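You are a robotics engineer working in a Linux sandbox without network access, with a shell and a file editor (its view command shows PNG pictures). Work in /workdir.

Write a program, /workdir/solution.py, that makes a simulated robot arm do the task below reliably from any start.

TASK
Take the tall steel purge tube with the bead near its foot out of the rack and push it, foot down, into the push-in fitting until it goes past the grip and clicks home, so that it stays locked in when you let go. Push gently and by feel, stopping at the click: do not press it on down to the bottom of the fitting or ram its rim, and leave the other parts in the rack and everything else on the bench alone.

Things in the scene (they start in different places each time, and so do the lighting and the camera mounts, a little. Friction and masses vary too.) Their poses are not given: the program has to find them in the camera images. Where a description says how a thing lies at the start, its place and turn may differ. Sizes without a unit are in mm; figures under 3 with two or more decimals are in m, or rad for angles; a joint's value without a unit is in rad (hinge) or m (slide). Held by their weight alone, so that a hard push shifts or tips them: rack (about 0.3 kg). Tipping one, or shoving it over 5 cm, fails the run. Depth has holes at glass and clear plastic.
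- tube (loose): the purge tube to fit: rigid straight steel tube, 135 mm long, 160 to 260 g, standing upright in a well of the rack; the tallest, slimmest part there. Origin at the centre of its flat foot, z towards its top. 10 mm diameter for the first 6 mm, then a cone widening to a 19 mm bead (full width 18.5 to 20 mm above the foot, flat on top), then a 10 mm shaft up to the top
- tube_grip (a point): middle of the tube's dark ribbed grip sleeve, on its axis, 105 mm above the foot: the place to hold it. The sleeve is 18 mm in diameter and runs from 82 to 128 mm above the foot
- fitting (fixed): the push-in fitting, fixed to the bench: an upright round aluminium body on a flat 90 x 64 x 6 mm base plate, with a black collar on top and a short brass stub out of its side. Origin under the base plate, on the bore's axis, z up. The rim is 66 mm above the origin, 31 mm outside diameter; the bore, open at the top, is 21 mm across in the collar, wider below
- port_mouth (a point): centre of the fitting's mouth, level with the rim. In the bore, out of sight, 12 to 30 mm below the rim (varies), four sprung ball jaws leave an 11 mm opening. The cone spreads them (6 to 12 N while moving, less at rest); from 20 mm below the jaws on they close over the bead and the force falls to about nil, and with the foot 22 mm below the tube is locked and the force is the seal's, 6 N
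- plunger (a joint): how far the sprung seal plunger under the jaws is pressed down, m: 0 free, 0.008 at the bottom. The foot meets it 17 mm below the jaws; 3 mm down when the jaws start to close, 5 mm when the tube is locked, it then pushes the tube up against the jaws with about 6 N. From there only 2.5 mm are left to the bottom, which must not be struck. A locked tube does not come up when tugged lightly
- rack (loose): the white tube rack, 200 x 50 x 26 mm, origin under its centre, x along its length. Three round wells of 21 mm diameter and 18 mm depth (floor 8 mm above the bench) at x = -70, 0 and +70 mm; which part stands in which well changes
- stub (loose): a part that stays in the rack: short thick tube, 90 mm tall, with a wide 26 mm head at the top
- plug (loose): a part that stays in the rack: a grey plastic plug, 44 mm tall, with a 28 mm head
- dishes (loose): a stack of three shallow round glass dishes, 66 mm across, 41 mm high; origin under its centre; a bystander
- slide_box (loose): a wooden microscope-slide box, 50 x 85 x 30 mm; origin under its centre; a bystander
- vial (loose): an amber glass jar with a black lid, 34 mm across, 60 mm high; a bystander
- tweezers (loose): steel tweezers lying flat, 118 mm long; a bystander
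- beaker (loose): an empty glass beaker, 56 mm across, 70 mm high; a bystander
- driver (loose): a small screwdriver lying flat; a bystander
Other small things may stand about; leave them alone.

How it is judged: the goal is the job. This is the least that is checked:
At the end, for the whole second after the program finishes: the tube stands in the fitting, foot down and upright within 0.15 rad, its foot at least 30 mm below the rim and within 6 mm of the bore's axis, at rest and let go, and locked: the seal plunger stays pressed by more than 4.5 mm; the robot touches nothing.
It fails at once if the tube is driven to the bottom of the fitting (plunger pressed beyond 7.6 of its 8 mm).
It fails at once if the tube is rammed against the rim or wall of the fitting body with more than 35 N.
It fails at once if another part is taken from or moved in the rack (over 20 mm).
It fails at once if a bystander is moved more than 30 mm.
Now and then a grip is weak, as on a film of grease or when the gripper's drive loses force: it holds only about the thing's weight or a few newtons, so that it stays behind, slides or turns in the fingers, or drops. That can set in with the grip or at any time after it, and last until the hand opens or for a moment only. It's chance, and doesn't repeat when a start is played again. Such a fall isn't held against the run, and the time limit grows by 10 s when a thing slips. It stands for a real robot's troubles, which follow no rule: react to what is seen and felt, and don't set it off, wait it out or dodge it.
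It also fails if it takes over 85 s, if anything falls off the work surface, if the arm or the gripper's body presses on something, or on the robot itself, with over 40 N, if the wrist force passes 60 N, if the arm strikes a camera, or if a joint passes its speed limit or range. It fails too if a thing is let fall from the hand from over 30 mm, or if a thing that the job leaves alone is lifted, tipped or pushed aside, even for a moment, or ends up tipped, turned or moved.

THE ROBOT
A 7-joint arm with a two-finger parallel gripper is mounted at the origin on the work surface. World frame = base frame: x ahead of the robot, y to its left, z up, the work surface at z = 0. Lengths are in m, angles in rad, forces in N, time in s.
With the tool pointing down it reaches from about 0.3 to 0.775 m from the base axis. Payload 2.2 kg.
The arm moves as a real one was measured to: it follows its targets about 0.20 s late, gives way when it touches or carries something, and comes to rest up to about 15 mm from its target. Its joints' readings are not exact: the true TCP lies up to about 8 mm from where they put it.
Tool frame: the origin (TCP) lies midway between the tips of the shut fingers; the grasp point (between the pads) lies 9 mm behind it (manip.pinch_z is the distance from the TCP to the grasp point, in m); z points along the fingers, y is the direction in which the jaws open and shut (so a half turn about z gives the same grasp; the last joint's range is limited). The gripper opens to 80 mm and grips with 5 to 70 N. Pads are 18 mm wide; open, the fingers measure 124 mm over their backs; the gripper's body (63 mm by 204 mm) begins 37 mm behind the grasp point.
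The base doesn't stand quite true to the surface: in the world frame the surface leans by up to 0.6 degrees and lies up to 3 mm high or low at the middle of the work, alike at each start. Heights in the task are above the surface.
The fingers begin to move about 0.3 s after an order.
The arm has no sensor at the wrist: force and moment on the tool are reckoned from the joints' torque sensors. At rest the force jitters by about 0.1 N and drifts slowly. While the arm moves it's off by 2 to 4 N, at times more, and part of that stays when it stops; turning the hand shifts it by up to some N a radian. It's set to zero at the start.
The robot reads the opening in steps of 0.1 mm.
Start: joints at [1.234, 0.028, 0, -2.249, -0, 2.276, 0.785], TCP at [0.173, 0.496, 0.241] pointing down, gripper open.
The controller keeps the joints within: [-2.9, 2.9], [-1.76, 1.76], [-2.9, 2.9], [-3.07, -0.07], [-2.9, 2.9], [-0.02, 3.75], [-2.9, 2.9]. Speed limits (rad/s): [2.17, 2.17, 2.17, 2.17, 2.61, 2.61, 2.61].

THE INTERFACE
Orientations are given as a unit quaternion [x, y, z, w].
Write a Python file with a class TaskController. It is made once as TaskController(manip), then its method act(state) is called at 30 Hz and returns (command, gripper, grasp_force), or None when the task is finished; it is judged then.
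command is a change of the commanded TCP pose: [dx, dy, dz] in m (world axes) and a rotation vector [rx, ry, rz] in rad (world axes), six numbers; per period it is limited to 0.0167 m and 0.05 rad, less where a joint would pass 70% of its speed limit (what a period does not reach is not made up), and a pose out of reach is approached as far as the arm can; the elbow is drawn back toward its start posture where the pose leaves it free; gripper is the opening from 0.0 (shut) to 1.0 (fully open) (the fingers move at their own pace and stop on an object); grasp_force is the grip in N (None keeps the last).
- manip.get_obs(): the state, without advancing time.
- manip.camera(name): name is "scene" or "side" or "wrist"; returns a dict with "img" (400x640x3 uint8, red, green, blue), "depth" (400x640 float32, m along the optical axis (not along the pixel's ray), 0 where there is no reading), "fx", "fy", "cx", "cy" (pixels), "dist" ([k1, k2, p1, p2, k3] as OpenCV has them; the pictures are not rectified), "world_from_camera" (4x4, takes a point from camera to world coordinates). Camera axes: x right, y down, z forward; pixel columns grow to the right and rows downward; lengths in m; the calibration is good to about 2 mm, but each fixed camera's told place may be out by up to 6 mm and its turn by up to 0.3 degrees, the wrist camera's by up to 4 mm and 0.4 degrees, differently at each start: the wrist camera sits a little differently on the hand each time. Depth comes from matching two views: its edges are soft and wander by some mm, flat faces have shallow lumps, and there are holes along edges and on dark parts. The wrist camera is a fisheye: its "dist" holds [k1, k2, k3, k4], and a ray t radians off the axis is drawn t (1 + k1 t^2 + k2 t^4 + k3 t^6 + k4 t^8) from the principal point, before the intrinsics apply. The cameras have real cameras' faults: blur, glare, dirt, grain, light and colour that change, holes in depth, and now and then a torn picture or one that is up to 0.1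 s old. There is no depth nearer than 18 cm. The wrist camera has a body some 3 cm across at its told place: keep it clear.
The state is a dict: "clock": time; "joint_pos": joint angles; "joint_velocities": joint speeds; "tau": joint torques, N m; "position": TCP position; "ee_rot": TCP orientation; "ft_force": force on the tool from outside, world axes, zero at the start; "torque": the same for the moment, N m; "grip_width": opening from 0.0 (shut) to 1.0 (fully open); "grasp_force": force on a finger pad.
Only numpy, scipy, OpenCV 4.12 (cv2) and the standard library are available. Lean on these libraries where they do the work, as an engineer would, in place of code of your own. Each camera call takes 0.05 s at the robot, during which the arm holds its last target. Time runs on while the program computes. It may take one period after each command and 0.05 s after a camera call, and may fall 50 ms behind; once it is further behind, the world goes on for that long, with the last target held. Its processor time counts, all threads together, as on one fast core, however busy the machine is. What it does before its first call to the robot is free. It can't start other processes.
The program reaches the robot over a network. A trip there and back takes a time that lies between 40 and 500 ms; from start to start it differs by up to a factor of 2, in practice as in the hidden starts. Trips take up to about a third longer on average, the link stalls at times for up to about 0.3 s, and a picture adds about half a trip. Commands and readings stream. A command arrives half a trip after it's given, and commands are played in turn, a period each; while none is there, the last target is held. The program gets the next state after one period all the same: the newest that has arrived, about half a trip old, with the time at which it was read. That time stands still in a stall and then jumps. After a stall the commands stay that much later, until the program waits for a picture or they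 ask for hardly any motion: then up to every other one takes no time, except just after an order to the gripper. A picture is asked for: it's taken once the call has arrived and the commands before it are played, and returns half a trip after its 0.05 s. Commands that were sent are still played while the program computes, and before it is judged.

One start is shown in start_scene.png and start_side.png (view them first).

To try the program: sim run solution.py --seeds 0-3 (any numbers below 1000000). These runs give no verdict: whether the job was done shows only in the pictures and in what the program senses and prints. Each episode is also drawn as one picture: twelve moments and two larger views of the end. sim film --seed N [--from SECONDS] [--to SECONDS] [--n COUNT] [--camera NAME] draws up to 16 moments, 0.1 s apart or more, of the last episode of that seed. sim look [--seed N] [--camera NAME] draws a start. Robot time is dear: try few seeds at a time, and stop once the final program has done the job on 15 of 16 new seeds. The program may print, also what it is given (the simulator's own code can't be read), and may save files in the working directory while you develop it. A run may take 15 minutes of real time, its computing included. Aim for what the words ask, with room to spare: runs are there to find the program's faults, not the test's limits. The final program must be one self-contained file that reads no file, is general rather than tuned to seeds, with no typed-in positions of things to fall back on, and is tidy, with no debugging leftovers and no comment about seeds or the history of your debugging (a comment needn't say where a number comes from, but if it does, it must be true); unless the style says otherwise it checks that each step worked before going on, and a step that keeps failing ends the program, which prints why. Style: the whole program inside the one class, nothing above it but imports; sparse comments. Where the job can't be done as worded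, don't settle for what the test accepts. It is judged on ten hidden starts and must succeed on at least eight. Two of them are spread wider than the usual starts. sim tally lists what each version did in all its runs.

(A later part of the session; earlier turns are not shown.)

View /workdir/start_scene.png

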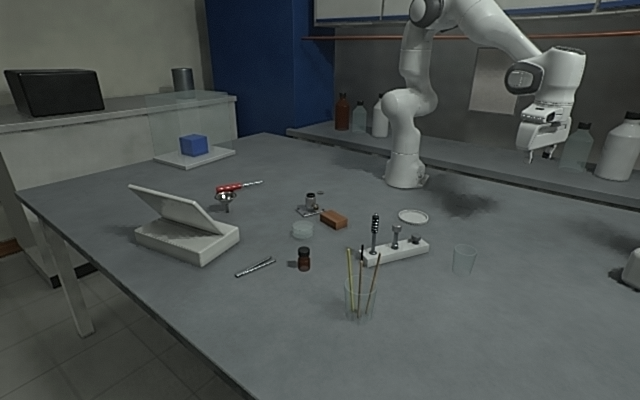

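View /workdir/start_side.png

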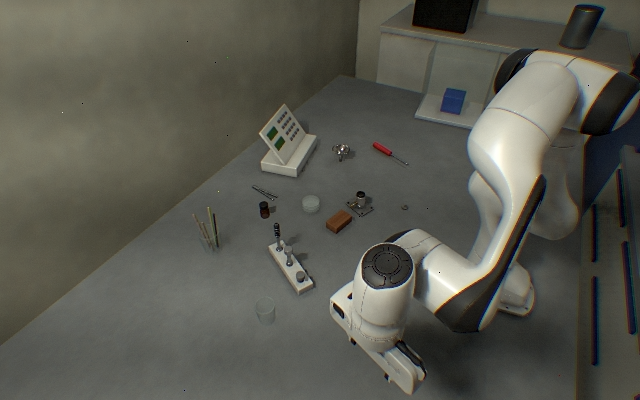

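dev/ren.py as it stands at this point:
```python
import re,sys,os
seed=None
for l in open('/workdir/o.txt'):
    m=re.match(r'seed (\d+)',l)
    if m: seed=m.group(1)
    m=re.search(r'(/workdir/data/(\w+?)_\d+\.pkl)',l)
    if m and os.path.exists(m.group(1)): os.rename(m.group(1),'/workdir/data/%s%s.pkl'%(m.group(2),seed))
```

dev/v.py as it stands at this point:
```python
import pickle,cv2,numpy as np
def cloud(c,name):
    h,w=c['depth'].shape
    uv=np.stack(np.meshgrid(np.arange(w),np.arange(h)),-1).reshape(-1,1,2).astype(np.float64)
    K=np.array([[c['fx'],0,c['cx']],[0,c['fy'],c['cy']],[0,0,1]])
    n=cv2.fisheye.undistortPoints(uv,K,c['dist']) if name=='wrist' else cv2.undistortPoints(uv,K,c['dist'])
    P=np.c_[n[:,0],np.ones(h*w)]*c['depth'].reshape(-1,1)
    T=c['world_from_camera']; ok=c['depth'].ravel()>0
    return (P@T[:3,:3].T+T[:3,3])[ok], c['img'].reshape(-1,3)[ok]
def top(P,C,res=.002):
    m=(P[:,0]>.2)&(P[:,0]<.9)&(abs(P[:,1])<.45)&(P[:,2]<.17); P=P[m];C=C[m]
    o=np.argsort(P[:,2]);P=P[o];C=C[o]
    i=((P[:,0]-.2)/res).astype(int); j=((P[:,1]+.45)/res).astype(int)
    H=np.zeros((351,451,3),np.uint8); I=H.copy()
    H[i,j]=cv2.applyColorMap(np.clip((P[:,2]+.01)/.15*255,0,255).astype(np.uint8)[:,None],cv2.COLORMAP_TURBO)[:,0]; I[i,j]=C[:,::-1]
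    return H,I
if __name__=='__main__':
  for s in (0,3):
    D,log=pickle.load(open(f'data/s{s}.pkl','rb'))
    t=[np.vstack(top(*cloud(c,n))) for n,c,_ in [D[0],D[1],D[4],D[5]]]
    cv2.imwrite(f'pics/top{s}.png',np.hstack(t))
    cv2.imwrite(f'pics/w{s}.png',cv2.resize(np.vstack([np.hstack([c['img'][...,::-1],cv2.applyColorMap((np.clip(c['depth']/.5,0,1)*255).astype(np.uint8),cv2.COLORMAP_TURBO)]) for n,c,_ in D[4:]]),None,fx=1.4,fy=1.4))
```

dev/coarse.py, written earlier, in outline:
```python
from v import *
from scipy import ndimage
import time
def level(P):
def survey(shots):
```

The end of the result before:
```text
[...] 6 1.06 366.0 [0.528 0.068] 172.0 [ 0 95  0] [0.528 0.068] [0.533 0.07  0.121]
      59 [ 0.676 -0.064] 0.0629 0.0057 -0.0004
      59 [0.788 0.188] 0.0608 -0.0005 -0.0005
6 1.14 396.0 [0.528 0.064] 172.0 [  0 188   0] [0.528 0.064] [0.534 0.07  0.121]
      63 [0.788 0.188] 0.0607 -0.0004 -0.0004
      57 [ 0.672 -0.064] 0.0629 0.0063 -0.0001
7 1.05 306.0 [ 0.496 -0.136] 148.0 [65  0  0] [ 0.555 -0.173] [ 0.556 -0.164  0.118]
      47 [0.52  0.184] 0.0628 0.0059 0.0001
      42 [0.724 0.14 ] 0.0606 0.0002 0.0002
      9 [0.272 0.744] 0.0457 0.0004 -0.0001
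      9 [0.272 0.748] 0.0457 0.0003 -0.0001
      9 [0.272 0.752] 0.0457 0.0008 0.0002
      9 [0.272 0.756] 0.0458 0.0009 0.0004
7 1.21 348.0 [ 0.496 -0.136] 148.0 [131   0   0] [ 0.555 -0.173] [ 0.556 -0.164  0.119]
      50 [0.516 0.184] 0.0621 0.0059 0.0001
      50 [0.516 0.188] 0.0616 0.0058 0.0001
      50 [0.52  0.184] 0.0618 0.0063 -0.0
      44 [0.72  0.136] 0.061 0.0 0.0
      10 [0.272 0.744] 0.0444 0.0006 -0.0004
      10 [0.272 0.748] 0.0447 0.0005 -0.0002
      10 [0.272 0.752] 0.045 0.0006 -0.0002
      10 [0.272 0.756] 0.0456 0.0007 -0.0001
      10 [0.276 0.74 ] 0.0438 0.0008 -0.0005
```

```bash
cd /workdir; cat > dev/base.py <<'E'
import numpy as np, pickle, os, time, glob, cv2
from scipy import ndimage
from scipy.spatial.transform import Rotation as R
E
sed -n '2,9p' dev/v.py >> dev/base.py; sed -n '/^def level/,/^if __name/p' dev/coarse.py | head -n -1 >> dev/base.py
cat >> dev/base.py <<'E'
class Base:
    def __init__(s, manip):
        s.m=manip; s.g=s.main(); s.D=[]; s.log=[]; s.grip=1.0; s.force=40; s.tag=''
    def act(s, st):
        s.st=st
        if not s.log: s.p=st['position'].copy(); s.r=R.from_quat(st['ee_rot'])
        s.log.append((s.p.copy(),st,s.tag))
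        try: c=next(s.g)
        except StopIteration:
            name='/workdir/data/%s_%d.pkl'%(s.NAME,int(time.time()*1e6%1e12))
            pickle.dump((s.D,s.log),open(name,'wb')); print(name); return None
        s.p=s.p+c[:3]; s.r=R.from_rotvec(c[3:])*s.r
        return c,s.grip,s.force
    def wait(s,t):
        for _ in range(round(t*30)): yield np.zeros(6)
    def glide(s,dp,dr=np.zeros(3),v=.2):
        N=int(30*max(.3,np.linalg.norm(dp)/v,np.linalg.norm(dr)/.7))
        for k in np.diff((1-np.cos(np.linspace(0,np.pi,N+1)))/2): yield np.r_[np.array(dp)*k,dr*k]
    def go(s,p,r,n=1,v=.2):
        yield from s.glide(p-s.p,(r*s.r.inv()).as_rotvec(),v); yield from s.wait(.9)
        for i in range(n):
            e=p-s.st['position']; er=(r*R.from_quat(s.st['ee_rot']).inv()).as_rotvec()
            print('err',(e*1e3).round(1),np.degrees(er).round(2))
            yield from s.glide(e,er); yield from s.wait(.8)
        e=p-s.st['position']; er=(r*R.from_quat(s.st['ee_rot']).inv()).as_rotvec()
        print('fin',(e*1e3).round(1),np.degrees(er).round(2))
    def shot(s,tag,n='wrist'):
        c=s.m.camera(n); s.D.append((tag,c,s.st)); return c
E
cat > dev/e1.py <<'E'
class TaskController(Base):
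    NAME='c'
    def main(s):
        sc,c,a,cnt,w,t,C=survey([(n,s.shot(n,n)) for n in('scene','side')])
        f=max([c for c in C if c[0]>25],key=lambda c:c[3]-c[4])[1]
        s.D.append(('est',f,t))
        r=R.from_quat([1,0,0,0])
        yield from s.go(np.r_[f,.24],r,0)
        yield from s.go(np.r_[f,.175],r,1); s.shot('f0')
        yield from s.go(np.r_[f,.175]-[.06,-.024,0],r,0); s.shot('f1')
        yield from s.glide(np.array([0,0,.04]))
        yield from s.go(np.r_[t[:2],.2],r,0); s.shot('t0')
        yield from s.go(np.r_[t[:2],.165],r,1); s.shot('t1')
        yield from s.go(np.r_[t[:2],.106],r,0); s.shot('t2')
E
cat > dev/run.sh <<'E'
cd /workdir; cat dev/base.py dev/$1 > dev/tmp.py; sim run dev/tmp.py --seeds $2 > o.txt; python3 dev/ren.py; cat o.txt
E
bash dev/run.sh e1.py 0-5
```

```text
seed 0: ran (18.04 s, 0.19 s of it while the program computed)
  peaks (forces smoothed over 0.04 s; joint_speed as a share of its limit): {'wrist_N': 6.1, 'joint_speed': 0.29}
  printed:
    fin [ 3.6 -1.   2.3] [0.9  0.18 0.36]
    err [ 3.1 -0.8  5.4] [ 0.52 -1.16  0.49]
    fin [-0.8  0.2  0.5] [ 0.03 -0.05 -0.02]
    fin [-2.8 -1.   3.5] [-0.99 -0.81 -0.41]
    fin [3.4 0.3 2.3] [-0.81  0.46 -0.42]
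    err [4.3 1.  3.4] [-0.22 -0.92 -0.42]
    fin [-0.2  0.6  0.6] [ 0.12  0.01 -0.34]
    fin [3.3 1.3 3.5] [ 0.14 -0.71 -0.3 ]
    /workdir/data/c_215559263345.pkl
seed 1: ran (16.6 s, 0.47 s of it while the program computed)
  peaks (forces smoothed over 0.04 s; joint_speed as a share of its limit): {'wrist_N': 6.84, 'joint_speed': 0.27}
  printed:
    fin [3.  0.3 3.3] [-0.41  0.5  -0.7 ]
    err [ 2.6 -0.1  6.9] [-0.28 -0.98 -0.5 ]
    fin [-0.6 -0.3 -0.5] [-0.03  0.   -0.  ]
    fin [-2.4 -2.7  4.9] [-0.36 -1.14 -0.46]
    fin [ 5.6 -1.5  1.2] [ 0.48 -0.4   0.42]
    err [ 2.9 -1.5  3.6] [ 0.04 -0.86  0.42]
    fin [-0.4 -1.   2.3] [-0.32  0.02  0.53]
    fin [ 2.9 -2.4  3.2] [-0.39 -0.59  0.48]
    /workdir/data/c_215557281843.pkl
seed 2: ran (18.23 s, 0.24 s of it while the program computed)
  peaks (forces smoothed over 0.04 s; joint_speed as a share of its limit): {'wrist_N': 5.87, 'joint_speed': 0.37}
  printed:
    fin [ 1.8 -2.3  3.8] [-0.42  0.73 -0.62]
    err [ 1.8 -1.8  7. ] [-0.7  -0.63 -0.55]
    fin [-0.5  0.  -0.5] [-0.03  0.01 -0.  ]
    fin [-3.7 -0.4  5. ] [-0.82 -0.69 -0.5 ]
    fin [6.2 1.8 1. ] [-0.44 -0.61 -0.42]
    err [3.2 1.3 3.6] [-0.05 -0.93 -0.41]
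    fin [-0.3  0.6  2.1] [ 0.16 -0.   -0.4 ]
    fin [3.3 2.  3.8] [ 0.28 -0.7  -0.36]
    /workdir/data/c_215564124655.pkl
seed 3: ran (17.5 s, 0.25 s of it while the program computed)
  peaks (forces smoothed over 0.04 s; joint_speed as a share of its limit): {'wrist_N': 3.62, 'joint_speed': 0.27}
  printed:
    fin [3.6 4.  1.9] [ 0.5   0.29 -1.07]
    err [2.1 3.2 5.7] [ 1.17 -0.48 -0.49]
    fin [-0.7 -0.3  0.2] [ 0.03  0.01 -0.18]
    fin [-0.4 -3.7  4.3] [ 0.07 -1.32 -0.38]
    fin [ 2.1 -2.3  2.4] [0.8  0.3  0.42]
    err [ 2.8 -2.4  2.8] [ 0.08 -1.04  0.45]
    fin [-0.1 -0.2  1.9] [-0.05 -0.05  0.1 ]
    fin [ 3.1 -2.4  3.6] [-0.08 -0.85 -0.1 ]
    /workdir/data/c_215557041366.pkl
seed 4: ran (18.48 s, 0.23 s of it while the program computed)
  peaks (forces smoothed over 0.04 s; joint_speed as a share of its limit): {'wrist_N': 8.01, 'joint_speed': 0.38}
  printed:
    fin [ 2.1 -2.4  3.4] [-0.38  0.76 -0.64]
    err [ 1.8 -1.8  7. ] [-0.68 -0.64 -0.56]
    fin [-0.6  0.  -0.6] [-0.02  0.04 -0.01]
    fin [-3.8 -0.4  5.1] [-0.8  -0.68 -0.5 ]
    fin [3.9 1.4 1.9] [-0.68  0.18 -0.46]
    err [4.1 2.4 3.8] [ 0.22 -0.84 -0.48]
    fin [-0.6  1.2  0.3] [ 0.4   0.14 -0.55]
    fin [2.5 2.6 3.5] [ 0.56 -0.54 -0.48]
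    /workdir/data/c_215607264268.pkl
seed 5: ran (16.63 s, 0.19 s of it while the program computed)
  peaks (forces smoothed over 0.04 s; joint_speed as a share of its limit): {'wrist_N': 3.69, 'joint_speed': 0.29}
  printed:
    fin [3.3 0.  3. ] [-0.68  0.32 -0.63]
    err [2.6 0.2 6.9] [-0.14 -0.95 -0.55]
    fin [-0.4 -0.2 -0.5] [-0.02  0.   -0.  ]
    fin [-2.6 -2.8  5.3] [-0.27 -1.07 -0.44]
    fin [-3.4  0.3  4.9] [ 0.43 -1.11  0.54]
    err [ 1.5 -1.1  2.2] [ 0.17 -0.87  0.54]
    fin [-1.4 -0.3  1.3] [-0.12 -0.04  0.29]
    fin [ 3.7 -1.5  3.7] [-0.08 -0.73  0.2 ]
    /workdir/data/c_215602935934.pkl
seed 0 drawn, picture: /workdir/pics/film_16_0.png
seed 1 drawn, picture: /workdir/pics/film_16_1.png
seed 2 drawn, picture: /workdir/pics/film_16_2.png
seed 3 drawn, picture: /workdir/pics/film_16_3.png
seed 4 drawn, picture: /workdir/pics/film_16_4.png
seed 5 drawn, picture: /workdir/pics/film_16_5.png
6 run
```

```bash
cd /workdir; cat > dev/v3.py <<'E'
from v import *
def proj(c,P):
    T=np.linalg.inv(c['world_from_camera']); Q=np.atleast_2d(P)@T[:3,:3].T+T[:3,3]
    K=np.array([[c['fx'],0,c['cx']],[0,c['fy'],c['cy']],[0,0,1]])
    return cv2.fisheye.projectPoints(Q[:,None].astype(float),np.zeros(3),np.zeros(3),K,c['dist'])[0][:,0]
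def crop(im,uv,w,h,k):
    return cv2.resize(cv2.getRectSubPix(np.ascontiguousarray(im),(w,h),(float(round(uv[0])+.5),float(round(uv[1])+.5))),None,fx=k,fy=k,interpolation=cv2.INTER_CUBIC)
if __name__=='__main__':
  A=[];B=[]
  for s in range(6):
    D,log=pickle.load(open(f'data/c{s}.pkl','rb')); d={t:(a,b) for t,a,b in D}; f,t=d['est']
    col=[]
    for k in('f0','f1'):
        c=d[k][0]; uv=proj(c,np.r_[f,.066])[0]
        col.append(crop(c['img'][...,::-1],uv,60,60,5))
        col.append(crop(cv2.applyColorMap((np.clip((c['depth']-.17)/.12,0,1)*255).astype(np.uint8),cv2.COLORMAP_TURBO),uv,60,60,5))
    A.append(np.vstack(col)); col=[]
    for k in('t0','t1'):
        c=d[k][0]; uv=proj(c,np.r_[t[:2],.1])[0]
        col.append(crop(c['img'][...,::-1],uv,75,90,4))
    c=d['t2'][0]; col.append(crop(c['img'][...,::-1],(285,245),150,170,2))
    B.append(np.vstack(col))
  cv2.imwrite('pics/a.png',np.hstack(A));cv2.imwrite('pics/b.png',np.hstack(B))
E
python3 dev/v3.py
```

View /workdir/pics/a.png

View /workdir/pics/b.png

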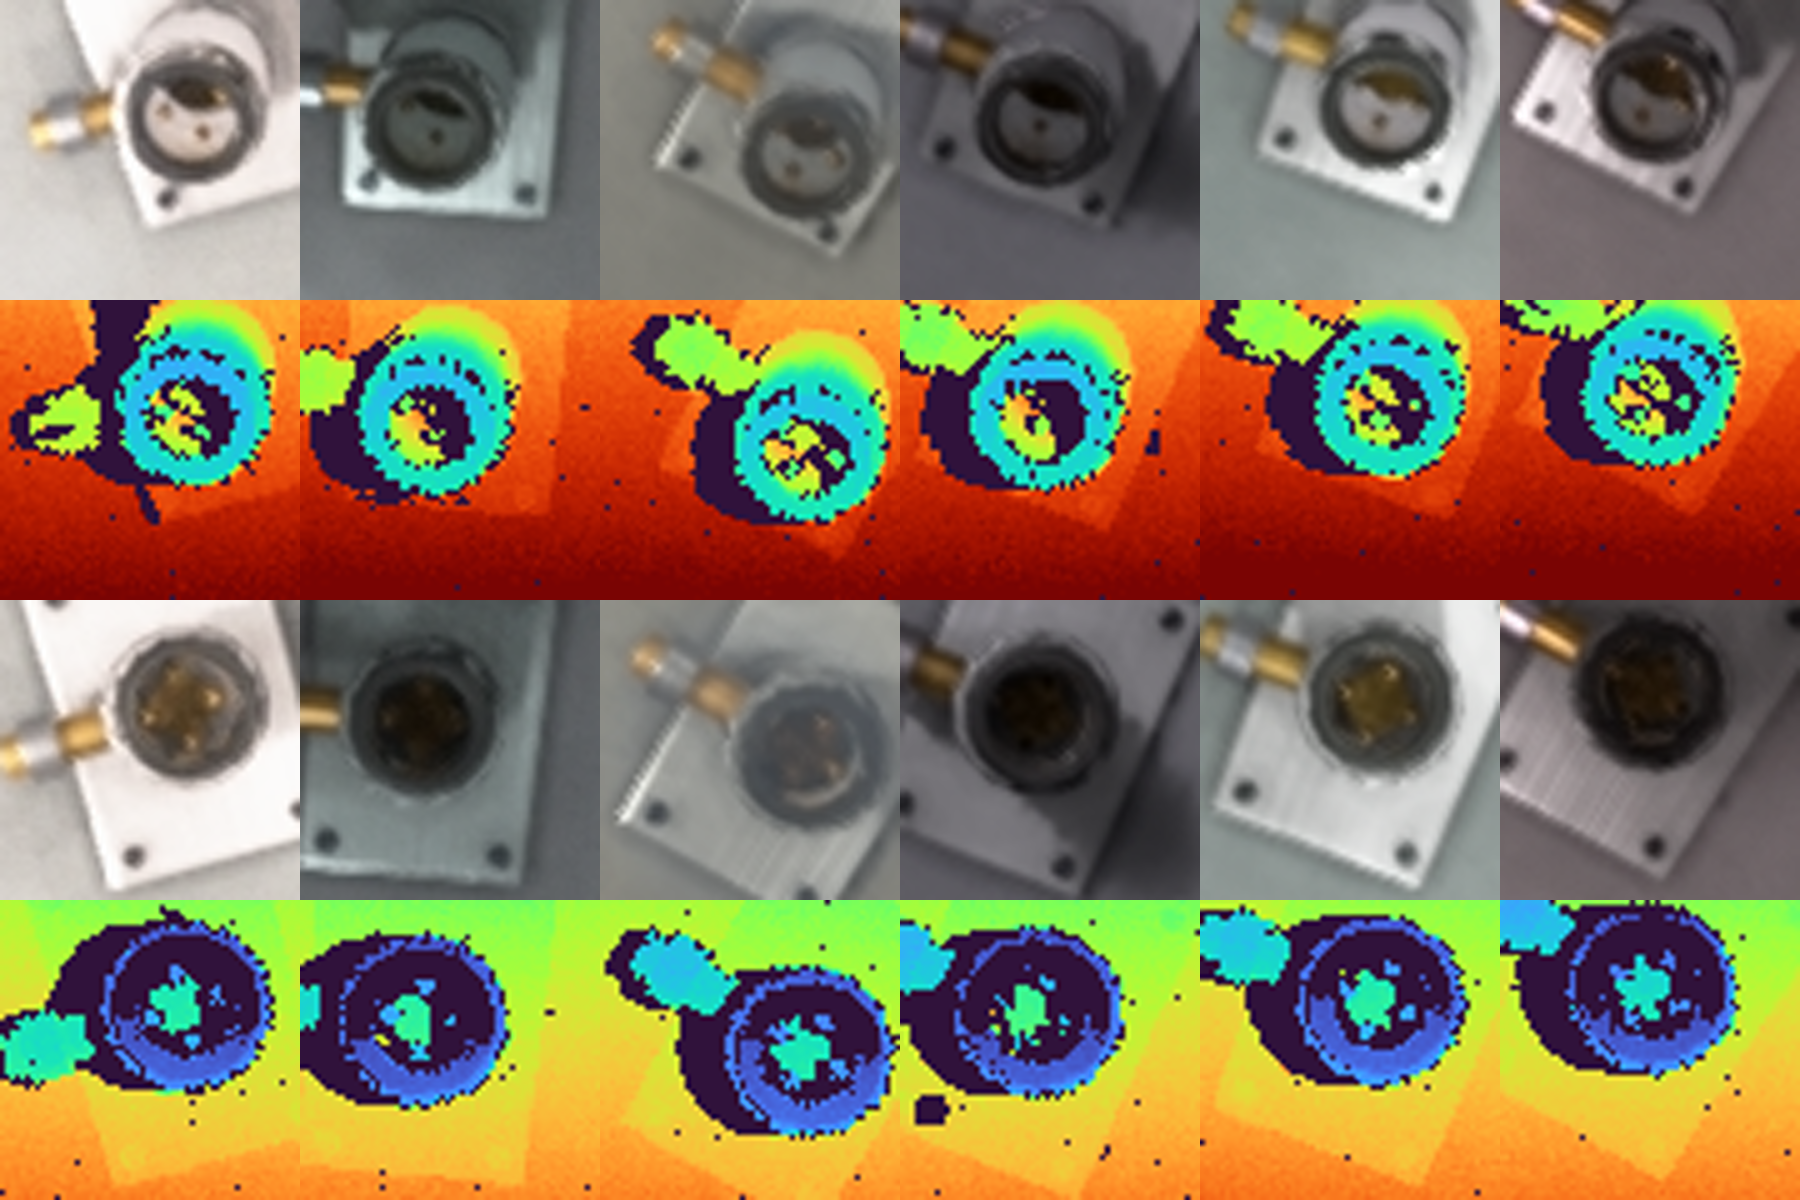

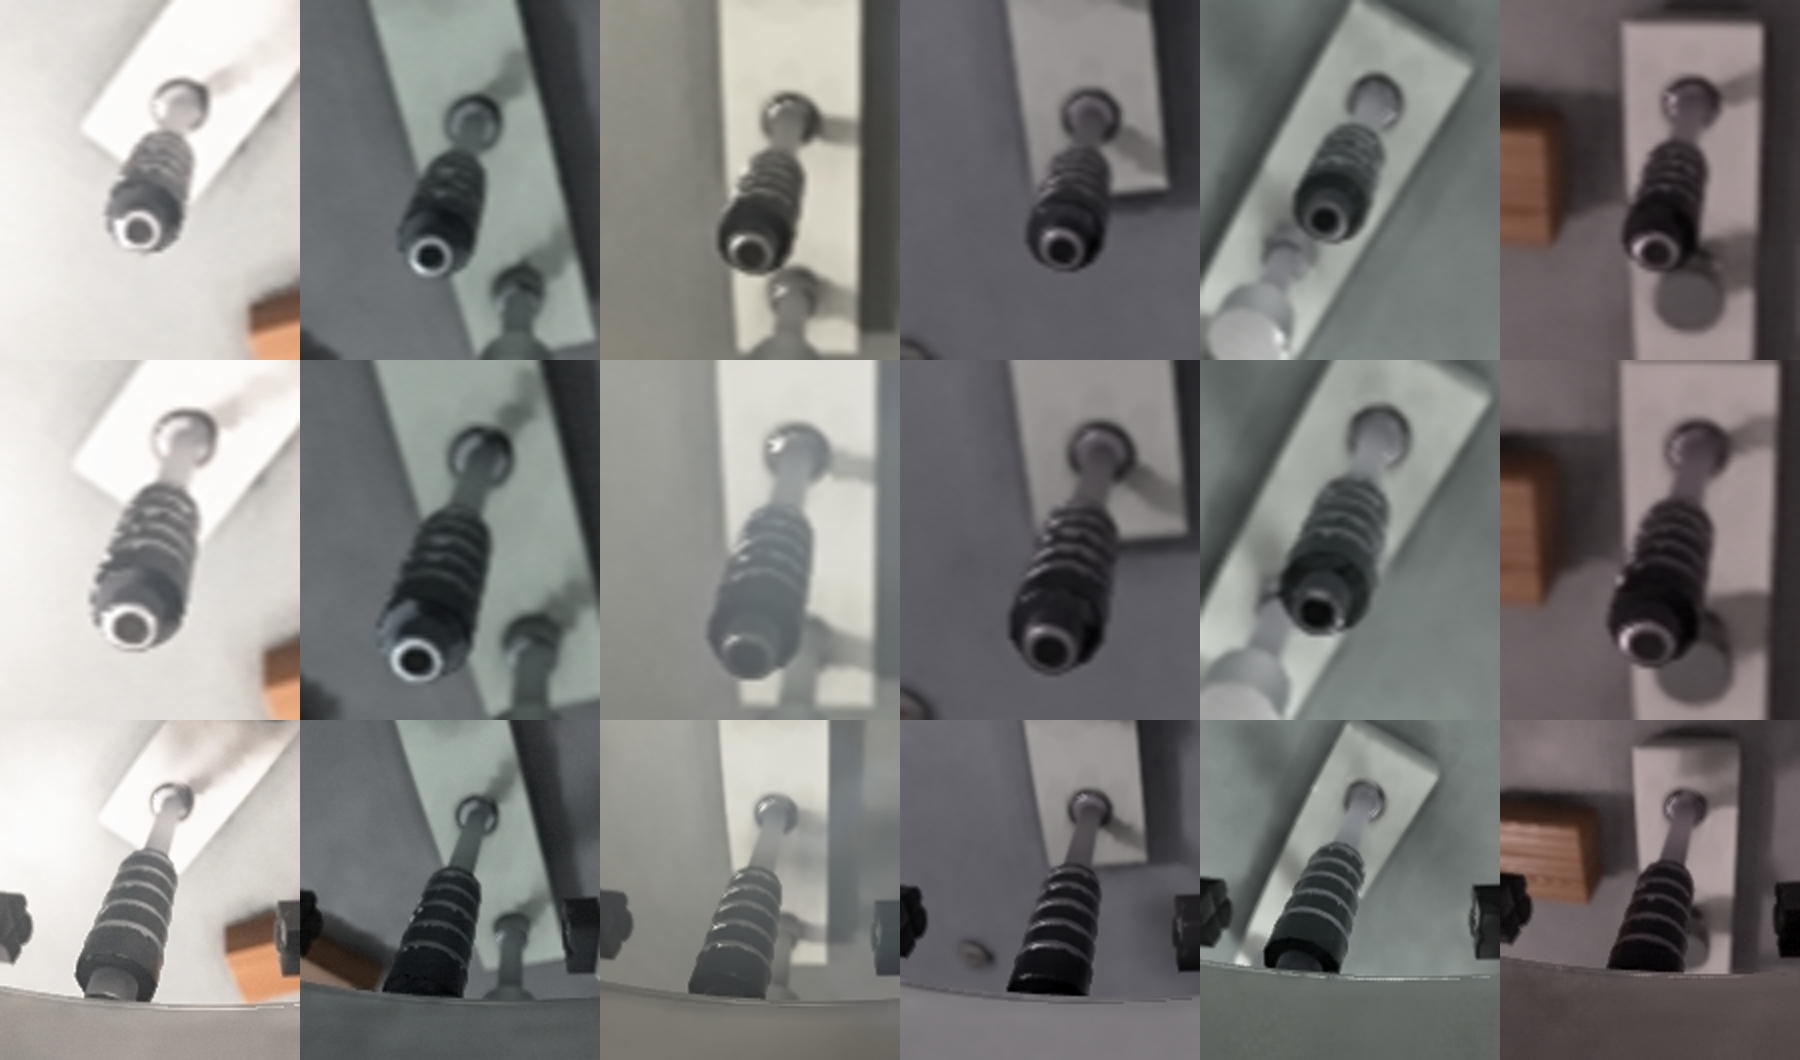

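```bash
cd /workdir; cat > dev/v4.py <<'E'
from v3 import *
from scipy.spatial.transform import Rotation as R
A=[]
for s in range(8):
    D,log=pickle.load(open(f'data/s{s}.pkl','rb')); _,c,st=D[4]
    T=np.eye(4);T[:3,:3]=R.from_quat(st['ee_rot']).as_matrix();T[:3,3]=st['position']
    X=np.linalg.inv(T)@c['world_from_camera']
    if s<2:print(X.round(5), R.from_matrix(X[:3,:3]).as_euler('zyx',degrees=True))
    c=dict(c,world_from_camera=X)
    im=c['img'][...,::-1]; im=np.clip(255*(im/np.percentile(im[220:300,170:420],95))**.6,0,255).astype(np.uint8)
    big=cv2.resize(im,None,fx=5,fy=5,interpolation=cv2.INTER_CUBIC)
    for y in(-.04,.04):
        for x in(-.009,.009):
            for z in(0,-.018):
                u=(proj(c,[x,y,z])[0]+.5)*5-.5; cv2.circle(big,tuple(u.round().astype(int).tolist()),3,(0,0,255) if x>0 else (0,255,0),-1)
    A.append(np.hstack([big[1150:1530,800:1250],big[1150:1530,1630:2080]]))
cv2.imwrite('pics/a.png',np.hstack([np.vstack(A[:4]),np.vstack(A[4:])]))
E
python3 dev/v4.py
```

View /workdir/pics/a.png

```text
[[-3.7000e-04 -9.5206e-01 -3.0591e-01  6.4200e-02]
 [ 1.0000e+00 -8.6000e-04  1.4700e-03  2.4050e-02]
 [-1.6600e-03 -3.0591e-01  9.5206e-01 -9.3040e-02]
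 [ 0.0000e+00  0.0000e+00  0.0000e+00  1.0000e+00]] [ 9.00223630e+01 -1.78131959e+01 -8.85321692e-02]
[[-2.1000e-04 -9.5195e-01 -3.0626e-01  6.4180e-02]
 [ 1.0000e+00 -4.7000e-04  7.9000e-04  2.3980e-02]
 [-9.0000e-04 -3.0626e-01  9.5195e-01 -9.2960e-02]
 [ 0.0000e+00  0.0000e+00  0.0000e+00  1.0000e+00]] [ 9.00124525e+01 -1.78340471e+01 -4.75871806e-02]
```

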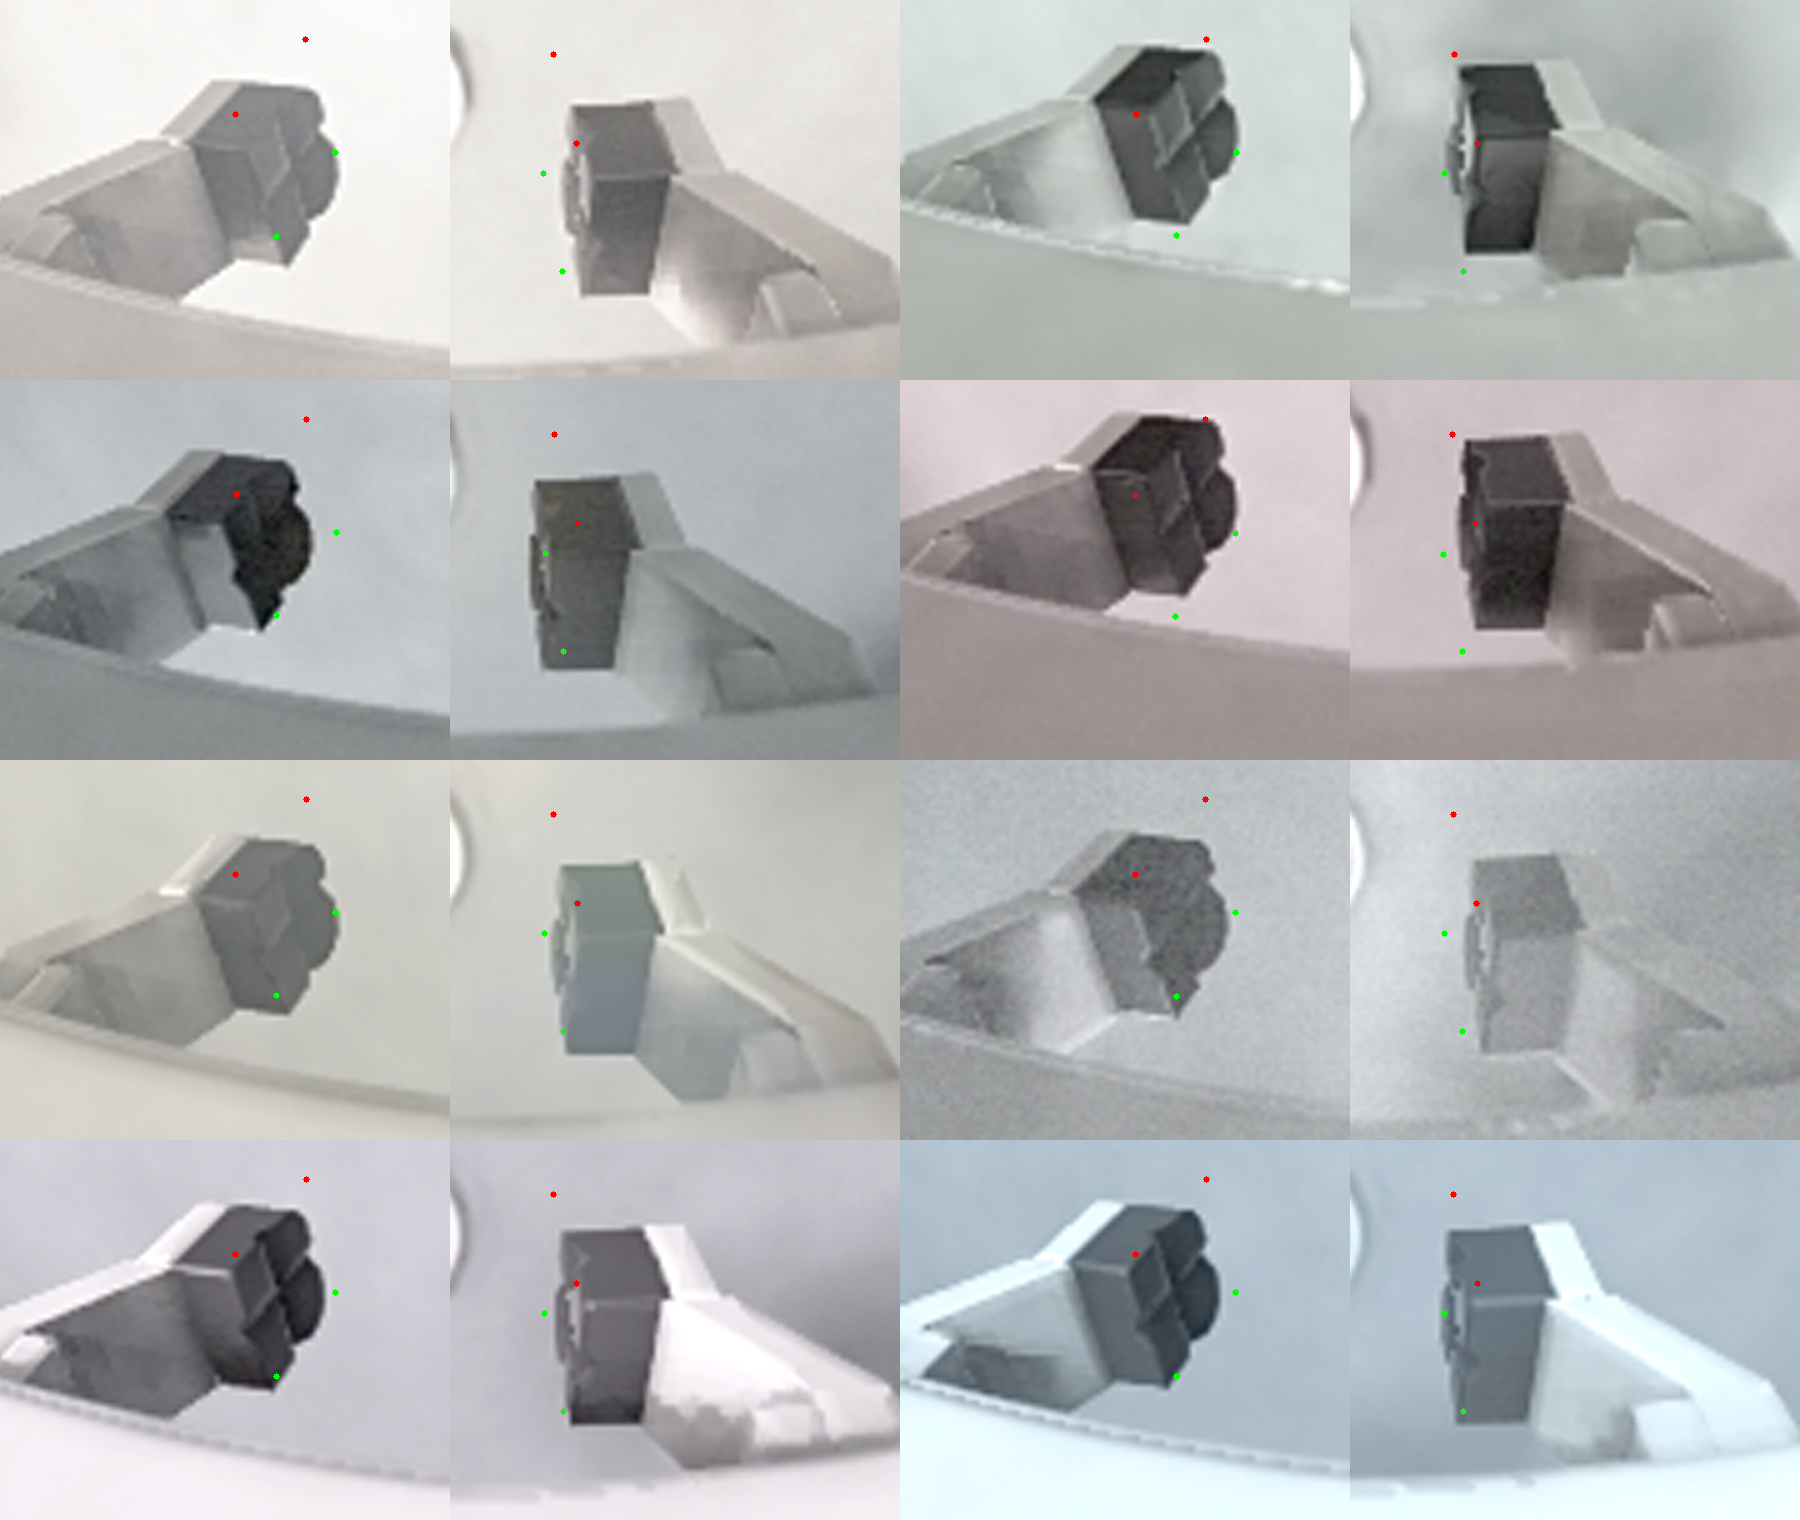

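```bash
cd /workdir; cat > dev/v5.py <<'E'
from v3 import *
from scipy.spatial.transform import Rotation as R
# aligned mean image of the fingers
ims=[]
for s in range(8):
    D,log=pickle.load(open(f'data/s{s}.pkl','rb')); _,c,st=D[4]
    ims.append(cv2.GaussianBlur(np.log(c['img'].astype(np.float32).mean(2)+5),(0,0),.6))
out=[]
for (x0,x1) in((185,240),(338,385)):
    ref=ims[7][236:298,x0:x1]; sh=[]
    gm=lambda a:np.hypot(cv2.Sobel(a,-1,1,0),cv2.Sobel(a,-1,0,1))
    for im in ims:
        r=cv2.matchTemplate(cv2.resize(gm(im)[224:310,x0-12:x1+12],None,fx=5,fy=5,interpolation=cv2.INTER_CUBIC),cv2.resize(gm(ims[7])[236:298,x0:x1],None,fx=5,fy=5,interpolation=cv2.INTER_CUBIC),cv2.TM_CCOEFF_NORMED)
        sh.append(np.array(cv2.minMaxLoc(r)[3])/5-12)
    sh=np.array(sh); print((sh-sh.mean(0)).round(1).tolist())
    acc=np.mean([cv2.warpAffine(im,np.float32([[1/12,0,x0+d[0]],[0,1/12,236+d[1]]]),(55*12,62*12),flags=cv2.INTER_CUBIC|cv2.WARP_INVERSE_MAP) for im,d in zip(ims,sh-sh.mean(0))],0)
    acc=cv2.cvtColor(cv2.normalize(acc,None,0,255,cv2.NORM_MINMAX).astype(np.uint8),8)
    out.append(acc)
cv2.imwrite('pics/a.png',np.hstack(out))
from coarse import level
A=[]
for s in range(6):
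    D,log=pickle.load(open(f'data/c{s}.pkl','rb')); d={t:(a,b) for t,a,b in D}; f,t=d['est']; col=[]
    for k in('f0','f1'):
        c=d[k][0]; P,_=cloud(c,'wrist'); r=np.linalg.norm(P[:,:2]-f,axis=1); kk=level(P[(r<.15)&(r>.06)]); z0=kk[:2]@f+kk[2]
        h=P[:,2]-P[:,:2]@kk[:2]-kk[2]; m=(r<.035)&(h>.062)&(h<.072); cc=P[m,:2].mean(0)
        print(s,k,(z0*1e3).round(1),np.degrees(kk[:2]).round(2),(np.median(h[m])*1e3).round(1),m.sum(),((cc-f)*1e3).round(1))
        g=np.stack(np.mgrid[150:-150:-1,150:-150:-1],-1)*.0002+f
        uv=proj(c,np.c_[g.reshape(-1,2),np.full(90000,z0+.066)]).reshape(300,300,2).astype(np.float32)
        im=cv2.remap(c['img'][...,::-1],uv,None,cv2.INTER_CUBIC); im=cv2.normalize(im,None,0,255,cv2.NORM_MINMAX); i2=im.copy()
        for p in P[m]: cv2.circle(i2,tuple((150-(p[1::-1]-f[::-1])/.0002).round().astype(int).tolist()),1,(0,255,0),-1)
        col+=[im,i2]
    A.append(np.vstack(col))
cv2.imwrite('pics/b.png',np.hstack(A))
E
python3 dev/v5.py
```

View /workdir/pics/a.png

View /workdir/pics/b.png

```text
[[1.8, 3.6], [-3.6, 1.8], [2.0, 2.2], [-1.0, 0.4], [2.0, -4.0], [1.5, -6.0], [-0.5, 1.8], [-2.0, 0.0]]
[[2.4, 3.2], [-4.8, 2.2], [-0.1, 3.2], [0.9, 0.6], [-0.9, -5.0], [1.2, -6.2], [3.2, 2.0], [-1.9, 0.2]]
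0 f0 7.1 [ 1.23 -0.53] 65.6 281 [  9.1 -10.3]
0 f1 7.9 [ 1.2 -0.5] 65.5 141 [-0.9 -7.4]
1 f0 6.4 [ 1.45 -0.22] 65.7 286 [5.9 3. ]
1 f1 7.3 [ 1.45 -0.08] 65.8 140 [-3.9  6. ]
2 f0 7.2 [ 1.31 -1.1 ] 65.5 285 [ -0.5 -14.9]
2 f1 8.2 [ 1.33 -1.08] 65.7 198 [ -8.3 -12.5]
3 f0 6.4 [1.4  0.24] 65.4 268 [7.3 0.2]
3 f1 7.0 [1.35 0.39] 65.4 144 [-2.5  2. ]
4 f0 4.4 [ 1.19 -0.86] 65.5 290 [10.  -8.7]
4 f1 5.1 [ 1.22 -0.79] 65.7 177 [ 2.  -6.1]
5 f0 4.6 [ 1.64 -0.26] 65.6 273 [12.1 -2.7]
5 f1 5.5 [ 1.59 -0.14] 65.7 124 [ 1.4 -0.6]
```

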